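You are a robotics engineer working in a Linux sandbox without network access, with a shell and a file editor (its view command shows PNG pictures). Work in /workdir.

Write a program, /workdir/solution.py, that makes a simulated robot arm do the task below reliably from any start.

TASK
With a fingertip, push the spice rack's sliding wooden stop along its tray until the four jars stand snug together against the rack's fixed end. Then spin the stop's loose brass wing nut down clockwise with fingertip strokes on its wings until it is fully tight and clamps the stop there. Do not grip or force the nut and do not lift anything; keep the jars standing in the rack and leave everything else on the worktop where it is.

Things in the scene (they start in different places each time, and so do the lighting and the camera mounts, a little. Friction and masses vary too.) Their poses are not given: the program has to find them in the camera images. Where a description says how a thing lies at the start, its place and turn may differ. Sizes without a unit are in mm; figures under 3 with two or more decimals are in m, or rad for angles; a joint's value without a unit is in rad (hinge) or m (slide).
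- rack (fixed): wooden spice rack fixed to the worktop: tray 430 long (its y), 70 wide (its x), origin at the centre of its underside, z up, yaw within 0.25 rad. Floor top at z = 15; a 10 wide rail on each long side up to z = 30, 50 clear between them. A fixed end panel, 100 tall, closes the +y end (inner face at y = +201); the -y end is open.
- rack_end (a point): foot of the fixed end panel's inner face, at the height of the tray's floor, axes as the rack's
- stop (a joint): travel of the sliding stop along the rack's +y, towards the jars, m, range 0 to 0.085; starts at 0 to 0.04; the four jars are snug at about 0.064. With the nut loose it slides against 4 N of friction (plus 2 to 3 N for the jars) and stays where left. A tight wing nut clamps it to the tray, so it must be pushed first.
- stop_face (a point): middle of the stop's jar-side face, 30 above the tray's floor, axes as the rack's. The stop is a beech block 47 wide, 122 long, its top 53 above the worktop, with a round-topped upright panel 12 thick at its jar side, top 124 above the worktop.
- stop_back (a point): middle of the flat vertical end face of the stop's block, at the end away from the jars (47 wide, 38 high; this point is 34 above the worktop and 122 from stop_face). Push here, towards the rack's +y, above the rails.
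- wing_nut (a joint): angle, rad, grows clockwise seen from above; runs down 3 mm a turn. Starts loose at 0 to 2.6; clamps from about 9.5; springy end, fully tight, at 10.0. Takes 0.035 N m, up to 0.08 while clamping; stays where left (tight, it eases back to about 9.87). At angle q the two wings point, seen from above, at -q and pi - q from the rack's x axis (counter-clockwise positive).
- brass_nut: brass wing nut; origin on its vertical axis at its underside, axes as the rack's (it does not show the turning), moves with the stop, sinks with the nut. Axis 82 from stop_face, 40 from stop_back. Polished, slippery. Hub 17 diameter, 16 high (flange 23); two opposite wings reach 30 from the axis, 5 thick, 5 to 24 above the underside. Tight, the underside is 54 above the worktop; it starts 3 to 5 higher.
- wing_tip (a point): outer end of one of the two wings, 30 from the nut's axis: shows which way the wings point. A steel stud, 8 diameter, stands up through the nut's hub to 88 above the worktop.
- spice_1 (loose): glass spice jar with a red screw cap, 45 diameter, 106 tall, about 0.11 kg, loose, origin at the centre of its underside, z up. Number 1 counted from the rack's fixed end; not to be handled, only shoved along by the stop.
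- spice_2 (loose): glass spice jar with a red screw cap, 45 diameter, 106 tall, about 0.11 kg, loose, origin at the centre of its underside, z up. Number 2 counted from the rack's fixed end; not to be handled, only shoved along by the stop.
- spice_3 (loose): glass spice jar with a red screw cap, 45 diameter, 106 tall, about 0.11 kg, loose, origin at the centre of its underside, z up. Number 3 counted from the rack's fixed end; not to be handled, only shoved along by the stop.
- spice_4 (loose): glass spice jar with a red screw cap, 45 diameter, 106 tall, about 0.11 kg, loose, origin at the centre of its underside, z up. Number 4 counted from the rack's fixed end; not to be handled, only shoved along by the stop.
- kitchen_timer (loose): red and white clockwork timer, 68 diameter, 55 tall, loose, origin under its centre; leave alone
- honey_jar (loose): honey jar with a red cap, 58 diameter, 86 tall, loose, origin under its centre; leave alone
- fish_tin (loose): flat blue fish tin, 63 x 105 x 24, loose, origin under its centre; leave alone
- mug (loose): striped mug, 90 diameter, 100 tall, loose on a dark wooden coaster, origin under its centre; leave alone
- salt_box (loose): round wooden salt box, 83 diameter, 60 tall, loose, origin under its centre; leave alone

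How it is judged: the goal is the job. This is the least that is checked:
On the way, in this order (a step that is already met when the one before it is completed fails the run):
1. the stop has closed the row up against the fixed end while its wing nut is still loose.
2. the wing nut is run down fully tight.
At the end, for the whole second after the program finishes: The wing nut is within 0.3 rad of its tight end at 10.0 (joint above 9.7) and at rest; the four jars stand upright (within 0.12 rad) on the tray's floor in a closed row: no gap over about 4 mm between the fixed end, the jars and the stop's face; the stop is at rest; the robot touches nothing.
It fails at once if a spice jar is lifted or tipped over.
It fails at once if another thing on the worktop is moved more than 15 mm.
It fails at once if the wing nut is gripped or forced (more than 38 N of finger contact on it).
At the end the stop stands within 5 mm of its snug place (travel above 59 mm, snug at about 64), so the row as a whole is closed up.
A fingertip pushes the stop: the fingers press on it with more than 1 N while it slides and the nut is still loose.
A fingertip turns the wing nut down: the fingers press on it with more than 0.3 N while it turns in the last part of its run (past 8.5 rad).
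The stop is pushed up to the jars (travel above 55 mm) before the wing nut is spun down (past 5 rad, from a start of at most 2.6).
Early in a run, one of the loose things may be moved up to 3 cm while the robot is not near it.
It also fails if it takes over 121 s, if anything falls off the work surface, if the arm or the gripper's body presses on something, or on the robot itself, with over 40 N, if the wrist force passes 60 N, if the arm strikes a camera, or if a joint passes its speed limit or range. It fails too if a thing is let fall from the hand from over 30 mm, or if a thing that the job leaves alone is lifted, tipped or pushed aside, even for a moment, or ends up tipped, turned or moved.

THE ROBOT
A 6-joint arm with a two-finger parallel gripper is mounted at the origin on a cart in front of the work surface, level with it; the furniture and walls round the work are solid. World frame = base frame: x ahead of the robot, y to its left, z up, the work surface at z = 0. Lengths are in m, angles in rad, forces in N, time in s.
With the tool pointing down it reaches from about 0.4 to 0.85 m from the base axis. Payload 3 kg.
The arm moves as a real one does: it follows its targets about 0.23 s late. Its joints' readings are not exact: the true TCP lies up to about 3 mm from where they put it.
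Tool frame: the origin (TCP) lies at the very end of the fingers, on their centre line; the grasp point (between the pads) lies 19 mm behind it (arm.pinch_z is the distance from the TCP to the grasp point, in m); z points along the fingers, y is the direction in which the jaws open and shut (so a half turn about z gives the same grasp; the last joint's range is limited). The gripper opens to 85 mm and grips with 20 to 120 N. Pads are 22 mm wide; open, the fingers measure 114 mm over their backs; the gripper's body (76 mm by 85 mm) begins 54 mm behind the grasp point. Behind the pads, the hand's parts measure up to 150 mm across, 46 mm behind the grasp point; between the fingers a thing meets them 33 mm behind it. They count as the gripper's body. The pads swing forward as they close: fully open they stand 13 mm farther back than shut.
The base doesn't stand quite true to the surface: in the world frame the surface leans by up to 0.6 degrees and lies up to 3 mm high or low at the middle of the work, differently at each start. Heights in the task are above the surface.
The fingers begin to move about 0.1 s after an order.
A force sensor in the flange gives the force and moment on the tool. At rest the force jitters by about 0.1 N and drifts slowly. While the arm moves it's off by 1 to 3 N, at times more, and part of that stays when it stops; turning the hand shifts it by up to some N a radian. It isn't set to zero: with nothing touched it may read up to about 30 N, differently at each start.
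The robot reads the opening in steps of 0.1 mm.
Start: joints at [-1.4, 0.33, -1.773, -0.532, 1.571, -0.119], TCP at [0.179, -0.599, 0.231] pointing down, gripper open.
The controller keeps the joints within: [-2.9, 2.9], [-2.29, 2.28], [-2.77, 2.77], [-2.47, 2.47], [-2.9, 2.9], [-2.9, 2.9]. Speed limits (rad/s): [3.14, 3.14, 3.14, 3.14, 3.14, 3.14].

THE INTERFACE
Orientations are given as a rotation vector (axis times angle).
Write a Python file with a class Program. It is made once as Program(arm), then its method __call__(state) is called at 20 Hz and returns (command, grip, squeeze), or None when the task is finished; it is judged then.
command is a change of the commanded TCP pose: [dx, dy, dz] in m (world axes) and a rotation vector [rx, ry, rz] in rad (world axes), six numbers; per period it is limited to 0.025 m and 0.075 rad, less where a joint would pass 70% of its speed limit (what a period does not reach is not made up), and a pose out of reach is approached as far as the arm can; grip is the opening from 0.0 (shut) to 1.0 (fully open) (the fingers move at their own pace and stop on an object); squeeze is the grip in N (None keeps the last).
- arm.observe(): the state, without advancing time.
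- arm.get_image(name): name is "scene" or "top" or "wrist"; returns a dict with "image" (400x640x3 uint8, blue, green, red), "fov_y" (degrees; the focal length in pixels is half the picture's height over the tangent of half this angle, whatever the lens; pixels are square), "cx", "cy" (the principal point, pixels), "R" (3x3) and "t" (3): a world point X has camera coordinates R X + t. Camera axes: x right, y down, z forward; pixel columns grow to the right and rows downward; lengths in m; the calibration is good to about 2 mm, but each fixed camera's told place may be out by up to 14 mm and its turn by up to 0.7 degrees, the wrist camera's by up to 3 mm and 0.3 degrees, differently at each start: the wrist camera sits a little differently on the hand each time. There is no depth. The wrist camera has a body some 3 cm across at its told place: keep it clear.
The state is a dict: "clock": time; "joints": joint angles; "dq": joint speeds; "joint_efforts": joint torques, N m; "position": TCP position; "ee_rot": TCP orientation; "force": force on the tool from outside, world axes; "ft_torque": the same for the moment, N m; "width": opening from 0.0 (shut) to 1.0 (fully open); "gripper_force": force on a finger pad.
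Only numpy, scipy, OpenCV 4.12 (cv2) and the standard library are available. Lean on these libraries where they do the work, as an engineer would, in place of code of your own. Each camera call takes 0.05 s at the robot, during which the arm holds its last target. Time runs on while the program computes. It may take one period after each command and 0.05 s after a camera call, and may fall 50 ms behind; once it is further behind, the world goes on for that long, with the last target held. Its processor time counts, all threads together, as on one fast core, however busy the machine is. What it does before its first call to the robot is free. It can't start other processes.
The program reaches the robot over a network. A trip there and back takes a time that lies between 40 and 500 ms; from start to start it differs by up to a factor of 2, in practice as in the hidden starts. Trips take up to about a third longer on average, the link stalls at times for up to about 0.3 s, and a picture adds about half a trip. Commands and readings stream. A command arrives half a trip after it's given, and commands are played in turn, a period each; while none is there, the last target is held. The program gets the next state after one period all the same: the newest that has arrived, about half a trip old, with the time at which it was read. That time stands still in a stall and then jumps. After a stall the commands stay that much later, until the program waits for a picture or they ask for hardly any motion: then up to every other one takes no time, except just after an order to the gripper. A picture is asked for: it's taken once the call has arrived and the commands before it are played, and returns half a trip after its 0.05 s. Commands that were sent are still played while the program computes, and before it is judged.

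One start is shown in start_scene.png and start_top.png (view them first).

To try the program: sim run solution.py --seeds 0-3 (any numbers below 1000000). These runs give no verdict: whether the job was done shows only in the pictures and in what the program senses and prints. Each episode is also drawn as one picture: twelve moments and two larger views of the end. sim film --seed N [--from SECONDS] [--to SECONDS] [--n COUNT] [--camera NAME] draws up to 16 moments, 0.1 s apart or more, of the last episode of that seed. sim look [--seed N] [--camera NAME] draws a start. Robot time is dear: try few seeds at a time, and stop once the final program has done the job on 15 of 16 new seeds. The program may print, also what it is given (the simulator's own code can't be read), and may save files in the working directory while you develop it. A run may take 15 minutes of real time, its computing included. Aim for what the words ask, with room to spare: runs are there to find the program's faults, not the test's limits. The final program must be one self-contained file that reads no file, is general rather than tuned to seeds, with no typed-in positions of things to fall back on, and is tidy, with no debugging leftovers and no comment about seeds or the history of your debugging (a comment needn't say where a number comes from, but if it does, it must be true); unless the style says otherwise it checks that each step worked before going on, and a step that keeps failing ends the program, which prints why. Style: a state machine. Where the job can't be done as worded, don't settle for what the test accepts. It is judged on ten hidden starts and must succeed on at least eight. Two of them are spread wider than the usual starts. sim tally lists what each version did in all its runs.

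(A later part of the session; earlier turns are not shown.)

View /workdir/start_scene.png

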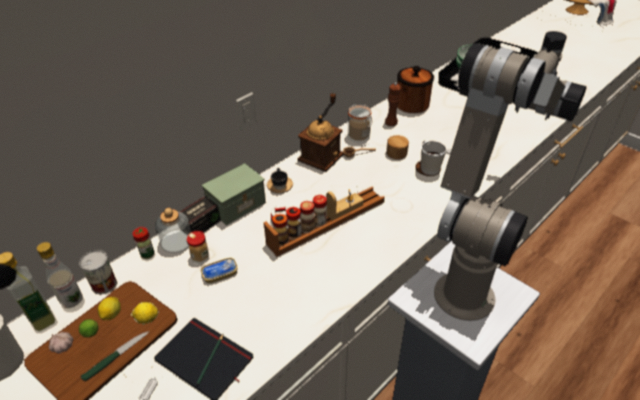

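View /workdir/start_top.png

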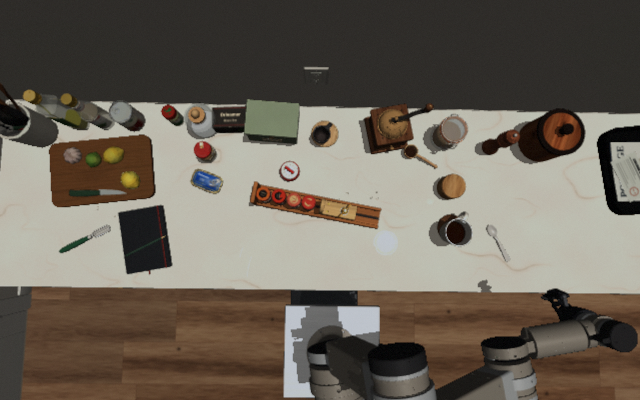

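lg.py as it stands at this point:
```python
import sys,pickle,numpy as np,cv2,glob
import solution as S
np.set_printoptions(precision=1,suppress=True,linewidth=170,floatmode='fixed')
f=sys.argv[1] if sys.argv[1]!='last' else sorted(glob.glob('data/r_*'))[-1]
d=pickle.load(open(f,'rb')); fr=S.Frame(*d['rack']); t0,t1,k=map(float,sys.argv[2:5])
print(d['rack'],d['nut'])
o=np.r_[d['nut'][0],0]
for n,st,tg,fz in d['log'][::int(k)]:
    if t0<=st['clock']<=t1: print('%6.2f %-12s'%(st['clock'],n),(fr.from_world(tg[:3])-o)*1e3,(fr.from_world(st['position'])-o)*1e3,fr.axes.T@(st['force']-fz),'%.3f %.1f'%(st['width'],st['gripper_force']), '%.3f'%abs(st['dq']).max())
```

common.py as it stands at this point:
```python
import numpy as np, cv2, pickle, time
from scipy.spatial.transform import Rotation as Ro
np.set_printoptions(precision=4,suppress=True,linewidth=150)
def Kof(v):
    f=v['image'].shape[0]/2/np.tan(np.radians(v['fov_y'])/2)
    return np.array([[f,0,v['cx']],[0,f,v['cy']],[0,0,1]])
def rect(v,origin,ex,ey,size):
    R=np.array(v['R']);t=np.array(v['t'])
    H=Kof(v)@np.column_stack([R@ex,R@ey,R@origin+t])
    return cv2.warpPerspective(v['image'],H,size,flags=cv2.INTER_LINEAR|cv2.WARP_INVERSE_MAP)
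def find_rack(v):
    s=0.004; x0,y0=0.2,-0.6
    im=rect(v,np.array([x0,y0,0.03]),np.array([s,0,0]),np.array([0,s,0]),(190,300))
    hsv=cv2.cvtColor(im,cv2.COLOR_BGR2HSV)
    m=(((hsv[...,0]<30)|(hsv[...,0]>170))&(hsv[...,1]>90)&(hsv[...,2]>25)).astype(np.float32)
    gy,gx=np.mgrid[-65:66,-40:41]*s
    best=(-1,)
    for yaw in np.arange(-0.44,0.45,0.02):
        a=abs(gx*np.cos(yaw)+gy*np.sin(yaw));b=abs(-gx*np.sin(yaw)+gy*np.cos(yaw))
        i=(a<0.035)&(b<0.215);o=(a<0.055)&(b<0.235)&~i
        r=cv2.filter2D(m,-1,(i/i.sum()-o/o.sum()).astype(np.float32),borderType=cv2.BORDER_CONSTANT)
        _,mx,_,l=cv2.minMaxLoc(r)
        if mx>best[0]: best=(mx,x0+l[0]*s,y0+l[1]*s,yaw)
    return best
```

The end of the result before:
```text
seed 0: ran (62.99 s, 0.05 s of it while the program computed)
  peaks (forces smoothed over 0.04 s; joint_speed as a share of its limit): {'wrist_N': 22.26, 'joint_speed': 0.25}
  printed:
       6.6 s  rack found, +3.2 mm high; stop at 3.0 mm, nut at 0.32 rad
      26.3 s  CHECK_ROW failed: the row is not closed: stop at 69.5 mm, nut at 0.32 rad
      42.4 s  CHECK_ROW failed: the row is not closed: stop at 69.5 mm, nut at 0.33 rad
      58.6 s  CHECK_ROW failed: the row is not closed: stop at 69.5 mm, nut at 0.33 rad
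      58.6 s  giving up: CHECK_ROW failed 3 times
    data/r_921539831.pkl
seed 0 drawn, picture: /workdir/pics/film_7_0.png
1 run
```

```bash
cd /workdir; python3 lg.py last 10 24 5; python3 - <<'E'
import pickle,glob,cv2,numpy as np, solution as S
from common import rect
d=pickle.load(open(sorted(glob.glob('data/r_*'))[-1],'rb')); fr=S.Frame(*d['rack'])
o=[]
for i,z in ((1,0.015),(1,0.03),(1,0.053),(3,0.053),(3,0.015),(-1,0.121)):
    s=0.0005
    im=rect(d['pics'][i][3],fr.to_world([-0.06,0.23,z]),fr.axes[:,0]*s,-fr.axes[:,1]*s,(240,940))
    for y in (0.215,0.201,0.021,-0.101,-0.165,-0.215): r=int((0.23-y)/s); cv2.line(im,(0,r),(100,r),(0,255,0))
    o.append(im)
cv2.imwrite('m.png',np.hstack(o))
E
```

View /workdir/m.png

View /workdir/pics/film_7_0.png

```text
(array([0.5, 0.1, 0.0]), np.float64(-0.2400000000000001)) (array([ 0.0, -0.1]), np.float64(2.81))
 10.21 PUSH_STOP    [   0.0 -129.5   37.0] [   0.2 -129.8   54.3] [-0.9  0.5 -0.1] 0.000 0.0 0.223
 10.47 PUSH_STOP    [   0.0 -129.5   37.0] [   0.1 -129.7   41.8] [0.1 1.4 0.2] 0.000 0.0 0.150
 10.70 PUSH_STOP    [   0.0 -129.5   37.0] [   0.1 -129.7   38.2] [0.3 0.9 0.7] 0.000 0.0 0.027
 10.97 PUSH_STOP    [  -0.0 -128.6   37.0] [   0.1 -129.7   37.6] [-0.2  0.1 -0.0] 0.000 0.0 0.003
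 11.22 PUSH_STOP    [   0.0 -124.1   37.0] [   0.1 -129.7   37.6] [ 0.0 -0.1 -0.2] 0.000 0.0 0.002
 11.47 PUSH_STOP    [  -0.0 -119.6   37.0] [   0.1 -129.7   37.6] [-0.4 -0.2 -0.6] 0.000 0.0 0.011
 11.70 PUSH_STOP    [  -0.0 -115.1   37.0] [   0.1 -127.5   37.5] [ 0.2 -0.6 -0.9] 0.000 0.0 0.049
 11.97 PUSH_STOP    [   0.0 -110.7   37.0] [   0.1 -121.0   37.6] [ 0.3 -0.3 -1.5] 0.000 0.0 0.047
 12.22 PUSH_STOP    [   0.0 -106.2   37.0] [   0.1 -116.0   37.6] [-0.4 -0.5 -1.1] 0.000 0.0 0.040
 12.43 PUSH_STOP    [  -0.0 -101.7   37.0] [   0.1 -112.5   37.6] [-0.7 -4.3 -1.1] 0.000 2.0 0.038
 12.71 PUSH_STOP    [ -0.0 -97.2  37.0] [   0.1 -107.4   37.6] [ 0.3 -4.5 -0.5] 0.000 2.0 0.040
 12.96 PUSH_STOP    [  0.0 -92.7  37.0] [   0.1 -102.9   37.6] [ 1.0 -5.2  0.2] 0.000 2.0 0.040
 13.20 PUSH_STOP    [  0.0 -88.2  37.0] [  0.1 -98.6  37.6] [ 0.9 -4.8  0.6] 0.000 2.0 0.040
 13.47 PUSH_STOP    [ -0.0 -83.7  37.0] [  0.2 -93.4  37.6] [ 0.4 -4.7  0.3] 0.000 2.0 0.041
 13.72 PUSH_STOP    [  0.0 -79.2  37.0] [  0.2 -89.0  37.6] [ 1.8 -4.7  0.2] 0.000 2.0 0.041
 13.95 PUSH_STOP    [  0.0 -74.8  37.0] [  0.1 -84.8  37.6] [ 1.1 -4.8  0.9] 0.000 2.0 0.041
 14.22 PUSH_STOP    [ -0.0 -70.3  37.0] [  0.1 -80.0  37.6] [ 3.9 -4.9  0.9] 0.000 2.0 0.039
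 14.43 PUSH_STOP    [ -0.0 -65.8  37.0] [ -0.1 -76.2  37.5] [ 4.2 -5.4  0.6] 0.000 2.0 0.039
 14.70 PUSH_STOP    [  0.0 -61.3  37.0] [ -0.4 -71.5  37.4] [ 3.9 -4.6  0.9] 0.000 2.0 0.037
 14.95 PUSH_STOP    [  0.0 -59.2  37.0] [ -0.7 -67.2  37.3] [ 4.1 -4.9  1.3] 0.000 2.2 0.039
 15.18 PUSH_STOP    [  0.0 -58.7  37.0] [ -1.1 -63.2  37.1] [ 3.9 -5.4  2.0] 0.000 2.2 0.042
 15.44 PUSH_STOP    [ -0.0 -58.2  37.0] [ -1.5 -59.9  36.9] [ 3.8 -5.4  1.4] 0.000 2.2 0.014
 15.72 PUSH_STOP    [  0.0 -57.7  37.0] [ -1.6 -58.9  36.9] [ 4.9 -4.8  1.4] 0.000 2.2 0.006
 15.95 PUSH_STOP    [  0.0 -57.2  37.0] [ -1.7 -58.5  36.8] [ 4.2 -4.4  1.8] 0.000 2.2 0.004
 16.22 PUSH_STOP    [  0.0 -56.7  37.0] [ -1.8 -57.9  36.7] [ 3.8 -4.7  2.3] 0.000 2.2 0.004
 16.40 PUSH_STOP    [ -0.0 -56.2  37.0] [ -1.9 -57.5  36.7] [ 3.6 -5.4  2.4] 0.000 2.3 0.004
 16.73 PUSH_STOP    [  0.0 -55.7  37.0] [ -2.0 -56.9  36.5] [ 3.6 -4.7  1.8] 0.000 2.3 0.006
 16.97 PUSH_STOP    [  0.0 -55.2  37.0] [ -2.0 -56.4  36.6] [ 2.0 -5.7 -0.3] 0.000 2.3 0.006
 17.22 PUSH_STOP    [ -0.0 -54.7  37.0] [ -2.1 -55.9  36.5] [ 3.9 -5.3  1.5] 0.000 2.3 0.007
 17.48 PUSH_STOP    [  0.0 -54.2  37.0] [ -2.2 -55.4  36.5] [ 4.2 -5.8  1.6] 0.000 2.3 0.005
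 17.70 PUSH_STOP    [  0.0 -53.7  37.0] [ -2.3 -54.9  36.4] [ 3.7 -5.9  1.3] 0.000 2.3 0.005
 17.93 PUSH_STOP    [ -0.0 -53.2  37.0] [ -2.3 -54.5  36.4] [ 2.4 -5.2  0.2] 0.000 2.3 0.005
 18.22 PUSH_STOP    [ -0.0 -52.7  37.0] [ -2.4 -53.9  36.4] [ 4.7 -5.4  1.4] 0.000 2.3 0.006
 18.38 PUSH_STOP    [  0.0 -52.2  37.0] [ -2.5 -53.6  36.3] [ 4.3 -5.6  1.7] 0.000 2.4 0.004
 18.71 PUSH_STOP    [  0.0 -51.7  37.0] [ -2.6 -53.0  36.2] [ 4.3 -5.4  2.4] 0.000 2.3 0.007
 18.94 PUSH_STOP    [ -0.0 -51.2  37.0] [ -2.6 -52.5  36.3] [ 4.5 -5.9  1.2] 0.000 2.4 0.004
 19.21 PUSH_STOP    [  0.0 -50.7  37.0] [ -2.7 -52.0  36.2] [ 5.1 -5.5  1.5] 0.000 2.4 0.004
 19.47 PUSH_STOP    [  0.0 -50.3  37.0] [ -2.8 -51.5  36.2] [ 4.7 -5.6  1.9] 0.000 2.4 0.006
 19.71 PUSH_STOP    [ -0.0 -49.8  37.0] [ -2.8 -51.1  36.2] [ 3.9 -5.8  1.5] 0.000 2.8 0.003
 19.93 PUSH_STOP    [  0.0 -49.3  37.0] [ -2.8 -50.7  36.2] [ 5.4 -6.9  1.8] 0.000 3.5 0.004
 20.22 PUSH_STOP    [  0.0 -48.8  37.0] [ -3.0 -50.0  36.1] [ 5.1 -5.8  2.5] 0.000 2.8 0.003
 20.47 PUSH_STOP    [  0.0 -48.3  37.0] [ -2.9 -49.7  36.1] [ 5.2 -8.9  1.3] 0.000 4.0 0.009
 20.71 PUSH_STOP    [ -0.0 -47.8  37.0] [ -3.0 -49.4  36.1] [ 6.8 -9.9  1.7] 0.000 4.9 0.004
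 20.97 PUSH_STOP    [  0.0 -47.3  37.0] [ -3.0 -49.0  36.2] [  5.9 -11.4   0.5] 0.000 5.4 0.008
 21.21 PUSH_STOP    [  0.0 -46.8  37.0] [ -3.0 -48.5  36.1] [  7.5 -11.2   1.9] 0.000 5.4 0.005
 21.48 PUSH_STOP    [ -0.0 -46.3  37.0] [ -3.0 -48.1  36.2] [  7.7 -11.5   1.0] 0.000 5.7 0.021
 21.73 PUSH_STOP    [  0.0 -45.9  37.0] [ -3.1 -47.8  36.1] [  9.3 -14.6   1.6] 0.000 7.2 0.003
 21.95 PUSH_STOP    [  0.0 -45.9  37.0] [ -3.1 -47.6  36.1] [ 10.3 -17.5   2.6] 0.000 8.7 0.006
 22.15 PUSH_STOP    [  0.0 -45.9  37.0] [ -3.1 -47.4  36.2] [  8.5 -19.6   1.4] 0.000 9.8 0.002
 22.45 PUSH_STOP    [  0.0 -45.9  37.0] [ -3.1 -47.4  36.2] [  8.9 -20.1   1.7] 0.000 10.1 0.003
 22.68 PUSH_STOP    [  0.0 -45.9  37.0] [ -3.1 -47.4  36.2] [  9.0 -20.5   1.6] 0.000 10.1 0.002
 22.97 PUSH_STOP    [  0.0 -45.9  37.0] [ -3.1 -47.4  36.2] [  8.9 -20.4   1.6] 0.000 10.1 0.001
 23.15 PUSH_STOP    [  0.0 -45.9  37.0] [ -3.1 -47.4  36.2] [  9.0 -20.1   1.5] 0.000 10.1 0.001
 23.46 PUSH_STOP    [  0.0 -45.9  37.0] [ -3.1 -47.4  36.2] [  9.0 -20.1   1.9] 0.000 10.1 0.003
 23.73 PUSH_STOP    [  0.0 -46.2  37.0] [ -3.1 -47.4  36.2] [  8.9 -20.2   1.7] 0.000 10.1 0.001
 23.97 PUSH_STOP    [  0.0 -54.9  37.0] [ -3.1 -47.4  36.2] [  8.8 -20.1   1.7] 0.000 10.1 0.002
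```

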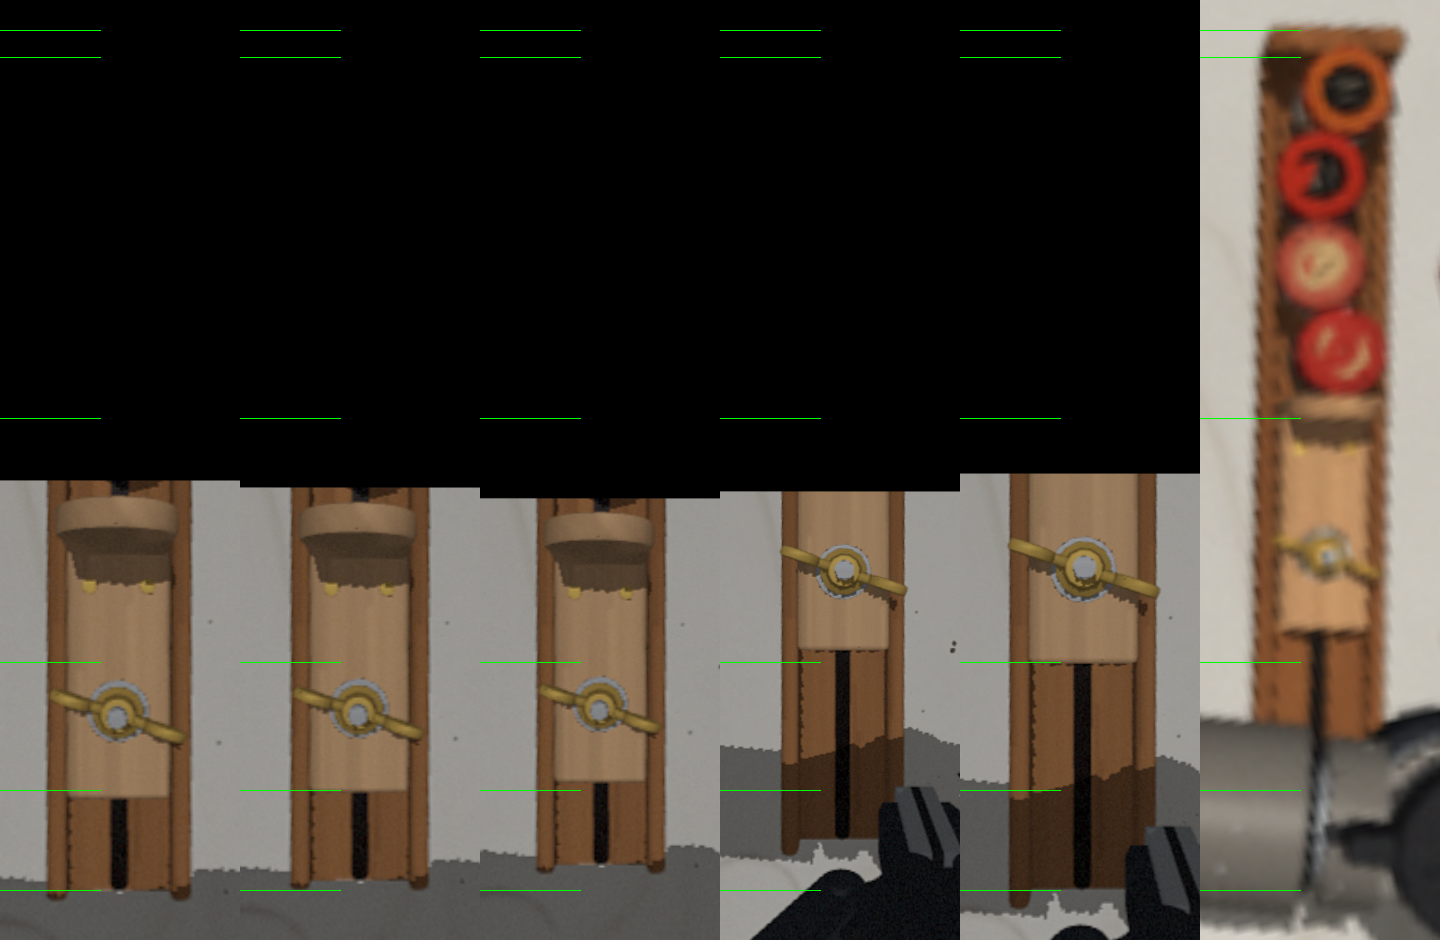

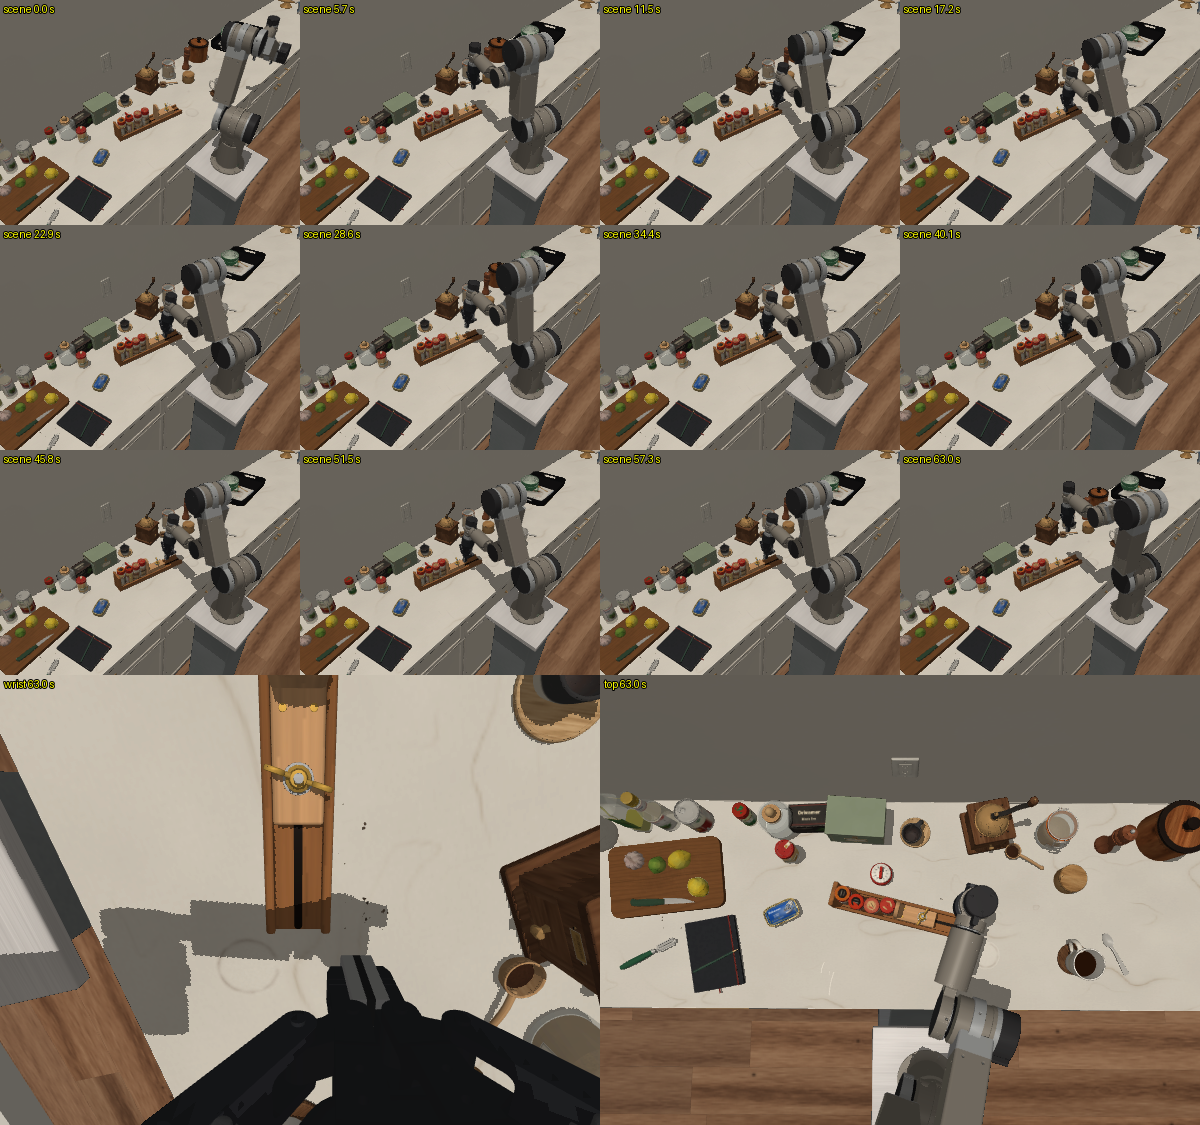

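```bash
cd /workdir; python3 - <<'E'
import pickle,glob,cv2,numpy as np, solution as S
from scipy.spatial.transform import Rotation as Ro
np.set_printoptions(precision=4,suppress=True,linewidth=170,floatmode='fixed')
d=pickle.load(open(sorted(glob.glob('data/r_*'))[-1],'rb')); fr=S.Frame(*d['rack']); print(d['rack'])
for n,st,tg,fz in d['log'][::10]:
    if 6<st['clock']<45: print('%5.1f'%st['clock'],st['joints'],st['position'],(st['position']-tg[:3])*1e3,(Ro.from_rotvec(st['ee_rot'])*Ro.from_euler('ZYX',[tg[3],-tg[4],np.pi]).inv()).as_rotvec())
E
```

```text
(array([0.4881, 0.0654, 0.0032]), np.float64(-0.2400000000000001))
  6.2 [-0.4369  0.3115 -2.3871 -1.1309  1.5708 -1.7664] [ 0.4650 -0.1353  0.1094] [2.7177 2.1578 4.3707] [-0.0013 -0.0028  0.0057]
  7.2 [-0.4439  0.3208 -2.3932 -1.1432  1.5708 -1.7676] [ 0.4624 -0.1377  0.1056] [ 0.0383 -0.2479 -1.7982] [ 0.0000 -0.0000 -0.0053]
  7.7 [-0.4439  0.3198 -2.3932 -1.1413  1.5708 -1.7721] [ 0.4621 -0.1376  0.1056] [ 16.5511 -22.9372  -2.5912] [-0.1452  0.0368 -0.0025]
  8.2 [-0.4825  0.2578 -2.4433 -1.0982  1.6987 -1.8154] [ 0.4475 -0.1180  0.1083] [ 1.9682 -3.3456  0.1253] [-0.0176  0.0046  0.0001]
  8.7 [-0.4871  0.2495 -2.4502 -1.0921  1.7159 -1.8206] [ 0.4456 -0.1150  0.1087] [ 0.0713 -0.3094  5.4235] [-0.0003  0.0000 -0.0000]
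  9.2 [-0.4872  0.2617 -2.4544 -1.1090  1.7162 -1.8206] [ 0.4454 -0.1148  0.1056] [-0.1546 -0.1470 26.5410] [-0.0003 -0.0006 -0.0000]
  9.7 [-0.4872  0.3622 -2.4703 -1.2245  1.7162 -1.8206] [ 0.4456 -0.1149  0.0810] [ 0.0251 -0.2429 26.3027] [ 0.0001  0.0003 -0.0000]
 10.2 [-0.4872  0.4647 -2.4792 -1.3360  1.7162 -1.8206] [ 0.4456 -0.1149  0.0574] [ 0.0886 -0.2798 17.2527] [-0.0000  0.0001 -0.0000]
 10.7 [-0.4872  0.5360 -2.4809 -1.4091  1.7162 -1.8206] [ 0.4456 -0.1149  0.0413] [ 0.0238 -0.2461  1.1650] [ 0.0000  0.0001 -0.0000]
 11.2 [-0.4872  0.5388 -2.4810 -1.4120  1.7162 -1.8206] [ 0.4456 -0.1149  0.0407] [-1.2417 -5.4777  0.5777] [-0.0000 -0.0000 -0.0000]
 11.7 [-0.4824  0.5401 -2.4822 -1.4161  1.7162 -1.8130] [ 0.4461 -0.1128  0.0407] [ -2.8888 -12.0570   0.5495] [-0.0004 -0.0002 -0.0028]
 12.2 [-0.4580  0.5427 -2.4842 -1.4235  1.7174 -1.7913] [ 0.4488 -0.1016  0.0407] [-2.2480 -9.6171  0.5674] [ 0.0001 -0.0001  0.0001]
 12.7 [-0.4391  0.5454 -2.4855 -1.4305  1.7172 -1.7718] [ 0.4509 -0.0932  0.0407] [-2.3039 -9.9867  0.5923] [-0.0006  0.0001 -0.0002]
 13.2 [-0.4198  0.5482 -2.4863 -1.4370  1.7172 -1.7525] [ 0.4530 -0.0847  0.0408] [ -2.3387 -10.1448   0.5993] [-0.0011  0.0002 -0.0000]
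 13.7 [-0.3993  0.5514 -2.4865 -1.4434  1.7186 -1.7319] [ 0.4553 -0.0754  0.0408] [-2.1714 -9.5384  0.6105] [-0.0004 -0.0001 -0.0000]
 14.2 [-0.3801  0.5544 -2.4865 -1.4492  1.7197 -1.7124] [ 0.4574 -0.0666  0.0408] [-2.2420 -9.5026  0.6315] [ 0.0003 -0.0003 -0.0001]
 14.7 [-0.3615  0.5574 -2.4865 -1.4542  1.7197 -1.6935] [ 0.4589 -0.0582  0.0406] [-2.8080 -9.8142  0.4046] [ 0.0003  0.0006 -0.0001]
 15.2 [-0.3433  0.5604 -2.4865 -1.4587  1.7197 -1.6751] [ 0.4602 -0.0500  0.0402] [-2.1304 -4.1110  0.0939] [ 0.0004  0.0018 -0.0002]
 15.7 [-0.3340  0.5620 -2.4865 -1.4608  1.7197 -1.6656] [ 0.4608 -0.0457  0.0400] [-1.8292 -0.8108 -0.1472] [ 0.0005  0.0027 -0.0002]
 16.2 [-0.3317  0.5623 -2.4865 -1.4608  1.7197 -1.6633] [ 0.4608 -0.0446  0.0399] [-2.0304 -0.6885 -0.3013] [ 0.0007  0.0034 -0.0002]
 16.7 [-0.3295  0.5627 -2.4865 -1.4608  1.7197 -1.6611] [ 0.4608 -0.0436  0.0397] [-2.2482 -0.6339 -0.4593] [ 0.0009  0.0040 -0.0002]
 17.2 [-0.3274  0.5632 -2.4865 -1.4616  1.7197 -1.6589] [ 0.4610 -0.0426  0.0397] [-2.3232 -0.6311 -0.4851] [ 0.0008  0.0040 -0.0002]
 17.7 [-0.3253  0.5634 -2.4865 -1.4616  1.7197 -1.6568] [ 0.4610 -0.0417  0.0395] [-2.5364 -0.6289 -0.6145] [ 0.0010  0.0046 -0.0003]
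 18.2 [-0.3231  0.5639 -2.4865 -1.4624  1.7197 -1.6546] [ 0.4612 -0.0407  0.0395] [-2.5981 -0.5886 -0.6222] [ 0.0009  0.0046 -0.0002]
 18.7 [-0.3210  0.5642 -2.4865 -1.4624  1.7197 -1.6524] [ 0.4612 -0.0397  0.0394] [-2.8146 -0.5646 -0.7567] [ 0.0011  0.0052 -0.0002]
 19.2 [-0.3188  0.5646 -2.4865 -1.4632  1.7197 -1.6502] [ 0.4614 -0.0387  0.0394] [-2.8992 -0.5489 -0.7775] [ 0.0011  0.0052 -0.0003]
 19.7 [-0.3168  0.5651 -2.4865 -1.4640  1.7197 -1.6481] [ 0.4615 -0.0378  0.0393] [-3.0042 -0.6105 -0.8117] [ 0.0010  0.0052 -0.0003]
 20.2 [-0.3146  0.5653 -2.4865 -1.4640  1.7197 -1.6457] [ 0.4615 -0.0368  0.0392] [-3.1972 -0.5388 -0.9124] [ 0.0011  0.0058 -0.0004]
 20.7 [-0.3130  0.5656 -2.4865 -1.4648  1.7195 -1.6436] [ 0.4617 -0.0361  0.0393] [-3.2812 -0.8731 -0.8824] [ 0.0009  0.0057 -0.0011]
 21.2 [-0.3111  0.5660 -2.4865 -1.4656  1.7194 -1.6413] [ 0.4618 -0.0353  0.0393] [-3.3594 -0.9739 -0.8625] [ 0.0008  0.0056 -0.0013]
 21.7 [-0.3093  0.5664 -2.4864 -1.4663  1.7193 -1.6389] [ 0.4620 -0.0345  0.0393] [-3.4264 -1.0984 -0.8527] [ 0.0006  0.0056 -0.0019]
 22.1 [-0.3085  0.5667 -2.4865 -1.4670  1.7191 -1.6372] [ 0.4621 -0.0342  0.0393] [-3.3374 -0.7864 -0.8404] [ 0.0003  0.0056 -0.0028]
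 22.7 [-0.3084  0.5667 -2.4864 -1.4670  1.7190 -1.6370] [ 0.4621 -0.0342  0.0393] [-3.3336 -0.7700 -0.8401] [ 0.0003  0.0056 -0.0030]
 23.1 [-0.3084  0.5667 -2.4865 -1.4670  1.7190 -1.6370] [ 0.4621 -0.0342  0.0393] [-3.3377 -0.7671 -0.8448] [ 0.0003  0.0056 -0.0030]
 23.7 [-0.3084  0.5667 -2.4865 -1.4670  1.7190 -1.6370] [ 0.4621 -0.0342  0.0393] [-3.2504 -0.4222 -0.8419] [ 0.0003  0.0056 -0.0030]
 24.1 [-0.3085  0.5666 -2.4864 -1.4670  1.7191 -1.6370] [ 0.4621 -0.0342  0.0393] [-0.4734 10.8787 -4.1982] [ 0.0003  0.0056 -0.0030]
 24.7 [-0.3221  0.5667 -2.4866 -1.4669  1.7225 -1.6567] [ 0.4617 -0.0397  0.0393] [ -0.8530   5.3274 -65.4431] [0.0030 0.0019 0.0027]
 25.2 [-0.3310  0.4137 -2.4795 -1.3044  1.7225 -1.6625] [ 0.4616 -0.0439  0.0733] [-16.9933  34.5178 -34.9007] [ 0.1493 -0.0323 -0.0007]
 25.7 [-0.3305  0.2894 -2.4188 -1.1369  1.6428 -1.6604] [ 0.4715 -0.0661  0.1102] [-7.1111 12.3665  2.0507] [ 0.0683 -0.0228 -0.0010]
 26.2 [-0.3176  0.3126 -2.3832 -1.1257  1.5722 -1.6482] [ 0.4785 -0.0789  0.1091] [-0.0618 -0.4231  0.9306] [ 0.0011 -0.0011 -0.0002]
 27.1 [-0.3165  0.3138 -2.3825 -1.1255  1.5708 -1.6473] [ 0.4786 -0.0787  0.1087] [ 17.2690 -28.6394   0.5630] [-0.1457  0.0357  0.0000]
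 27.6 [-0.3336  0.2775 -2.4430 -1.1299  1.6940 -1.6680] [ 0.4637 -0.0527  0.1065] [ 2.3331 -2.6407 -1.6340] [-0.0229  0.0136  0.0029]
 28.1 [-0.3430  0.2673 -2.4576 -1.1380  1.7196 -1.6748] [ 0.4614 -0.0503  0.1086] [ 0.0064 -0.2080  0.4013] [-0.0002  0.0007 -0.0001]
 28.4 [-0.3432  0.2671 -2.4579 -1.1385  1.7199 -1.6751] [ 0.4614 -0.0503  0.1087] [ 0.0142 -0.2562 22.3800] [-0.0000  0.0002 -0.0001]
 29.1 [-0.3432  0.3175 -2.4675 -1.1996  1.7200 -1.6751] [ 0.4616 -0.0504  0.0966] [ 0.2435 -0.3261 34.5654] [-0.0004 -0.0010 -0.0000]
 29.6 [-0.3432  0.4126 -2.4791 -1.3054  1.7200 -1.6752] [ 0.4615 -0.0503  0.0740] [ 0.1063 -0.2782 33.8650] [-0.0000 -0.0000 -0.0000]
 30.1 [-0.3432  0.5273 -2.4841 -1.4250  1.7200 -1.6752] [ 0.4615 -0.0503  0.0481] [ 0.1036 -0.2776  7.9698] [-0.0000  0.0000 -0.0000]
 30.6 [-0.3432  0.5600 -2.4841 -1.4578  1.7200 -1.6752] [ 0.4614 -0.0503  0.0408] [ 0.0017 -0.2416  0.6630] [-0.0000  0.0000 -0.0000]
 31.1 [-0.3432  0.5606 -2.4841 -1.4584  1.7200 -1.6752] [ 0.4613 -0.0503  0.0407] [-0.9583 -4.1194  0.5306] [-0.0000  0.0001 -0.0000]
 31.6 [-0.3375  0.5619 -2.4841 -1.4601  1.7200 -1.6680] [ 0.4617 -0.0477  0.0405] [-0.8292 -2.4686  0.3315] [ 0.0001  0.0007 -0.0014]
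 32.1 [-0.3325  0.5624 -2.4841 -1.4606  1.7200 -1.6644] [ 0.4620 -0.0454  0.0404] [-0.8180 -1.1328  0.2623] [0.0002 0.0011 0.0001]
 32.6 [-0.3302  0.5628 -2.4841 -1.4611  1.7211 -1.6620] [ 0.4622 -0.0441  0.0404] [-0.8464 -0.7849  0.2352] [ 0.0013  0.0010 -0.0000]
 33.1 [-0.3282  0.5631 -2.4841 -1.4615  1.7211 -1.6600] [ 0.4623 -0.0432  0.0403] [-0.9804 -0.8556  0.1845] [ 0.0013  0.0012 -0.0001]
 33.6 [-0.3259  0.5635 -2.4823 -1.4615  1.7211 -1.6576] [ 0.4632 -0.0424  0.0406] [-0.2592 -1.0476  0.4810] [ 0.0009  0.0002 -0.0001]
 34.1 [-0.3237  0.5639 -2.4823 -1.4630  1.7211 -1.6554] [ 0.4636 -0.0415  0.0408] [-0.1573 -1.0869  0.6502] [ 0.0007 -0.0005 -0.0001]
 34.6 [-0.3219  0.5642 -2.4822 -1.4630  1.7211 -1.6535] [ 0.4636 -0.0406  0.0407] [-0.3861 -1.1573  0.5069] [ 0.0008  0.0000 -0.0000]
 35.1 [-0.3195  0.5646 -2.4811 -1.4630  1.7199 -1.6512] [ 0.4641 -0.0399  0.0407] [-0.0941 -1.4726  0.5901] [-0.0005  0.0000 -0.0000]
 35.6 [-0.3172  0.5650 -2.4811 -1.4641  1.7199 -1.6488] [ 0.4643 -0.0389  0.0408] [-0.0810 -1.4122  0.6698] [-0.0006 -0.0004 -0.0000]
 36.1 [-0.3150  0.5654 -2.4811 -1.4644  1.7199 -1.6466] [ 0.4644 -0.0379  0.0407] [-0.2516 -1.3668  0.5745] [-0.0005  0.0000 -0.0000]
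 36.6 [-0.3129  0.5657 -2.4810 -1.4644  1.7199 -1.6445] [ 0.4644 -0.0368  0.0406] [-0.4854 -1.3089  0.4077] [-0.0003  0.0007 -0.0000]
 37.1 [-0.3108  0.5661 -2.4811 -1.4644  1.7199 -1.6424] [ 0.4644 -0.0359  0.0404] [-0.7390 -1.2949  0.2409] [-0.0002  0.0013 -0.0000]
 37.6 [-0.3094  0.5664 -2.4798 -1.4659  1.7196 -1.6401] [ 0.4653 -0.0355  0.0409] [-0.0290 -1.9372  0.7630] [-0.0011 -0.0006 -0.0008]
 38.1 [-0.3084  0.5665 -2.4797 -1.4660  1.7190 -1.6378] [ 0.4654 -0.0352  0.0409] [-0.1880 -2.2941  0.7123] [-0.0015 -0.0000 -0.0022]
 38.6 [-0.3073  0.5665 -2.4797 -1.4666  1.7171 -1.6362] [ 0.4654 -0.0351  0.0409] [-0.1459 -2.2046  0.7881] [-0.0035  0.0002 -0.0025]
 39.1 [-0.3072  0.5665 -2.4797 -1.4666  1.7171 -1.6361] [ 0.4654 -0.0351  0.0409] [-0.1462 -2.1958  0.7899] [-0.0035  0.0002 -0.0026]
 39.6 [-0.3072  0.5665 -2.4797 -1.4666  1.7171 -1.6361] [ 0.4654 -0.0351  0.0409] [-0.1419 -2.1908  0.7923] [-0.0035  0.0002 -0.0026]
 40.1 [-0.3072  0.5665 -2.4797 -1.4666  1.7171 -1.6361] [ 0.4654 -0.0351  0.0409] [0.7309 1.4067 0.7879] [-0.0035  0.0002 -0.0026]
 40.6 [-0.3079  0.5665 -2.4798 -1.4666  1.7175 -1.6376] [ 0.4654 -0.0353  0.0409] [  2.6944   9.2539 -18.4576] [-0.0031 -0.0001 -0.0018]
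 41.1 [-0.3286  0.4883 -2.4798 -1.3845  1.7197 -1.6606] [ 0.4638 -0.0442  0.0576] [  0.3149   2.0771 -50.5063] [ 0.0066 -0.0021  0.0002]
 41.6 [-0.3291  0.2886 -2.4539 -1.1570  1.7112 -1.6610] [ 0.4639 -0.0465  0.1043] [-14.6609  31.9601  -3.8362] [ 0.1375 -0.0316  0.0001]
 42.1 [-0.3198  0.3103 -2.3850 -1.1264  1.5761 -1.6494] [ 0.4783 -0.0790  0.1097] [-0.3131 -0.5376  1.5403] [ 0.0044 -0.0035 -0.0013]
 43.1 [-0.3165  0.3138 -2.3825 -1.1255  1.5708 -1.6473] [ 0.4786 -0.0787  0.1087] [ 17.2719 -28.6366   0.5658] [-0.1457  0.0356  0.0000]
 43.6 [-0.3291  0.2839 -2.4352 -1.1262  1.6840 -1.6636] [ 0.4652 -0.0534  0.1052] [ 3.8114 -3.3173 -2.9062] [-0.0315  0.0195  0.0034]
 44.1 [-0.3427  0.2676 -2.4572 -1.1377  1.7192 -1.6745] [ 0.4614 -0.0502  0.1085] [ 0.0837 -0.2019  0.3310] [-0.0005  0.0010 -0.0002]
 44.6 [-0.3432  0.2671 -2.4588 -1.1434  1.7199 -1.6751] [ 0.4620 -0.0505  0.1095] [ 0.6368 -0.4750 23.1957] [-0.0014 -0.0037 -0.0001]
```

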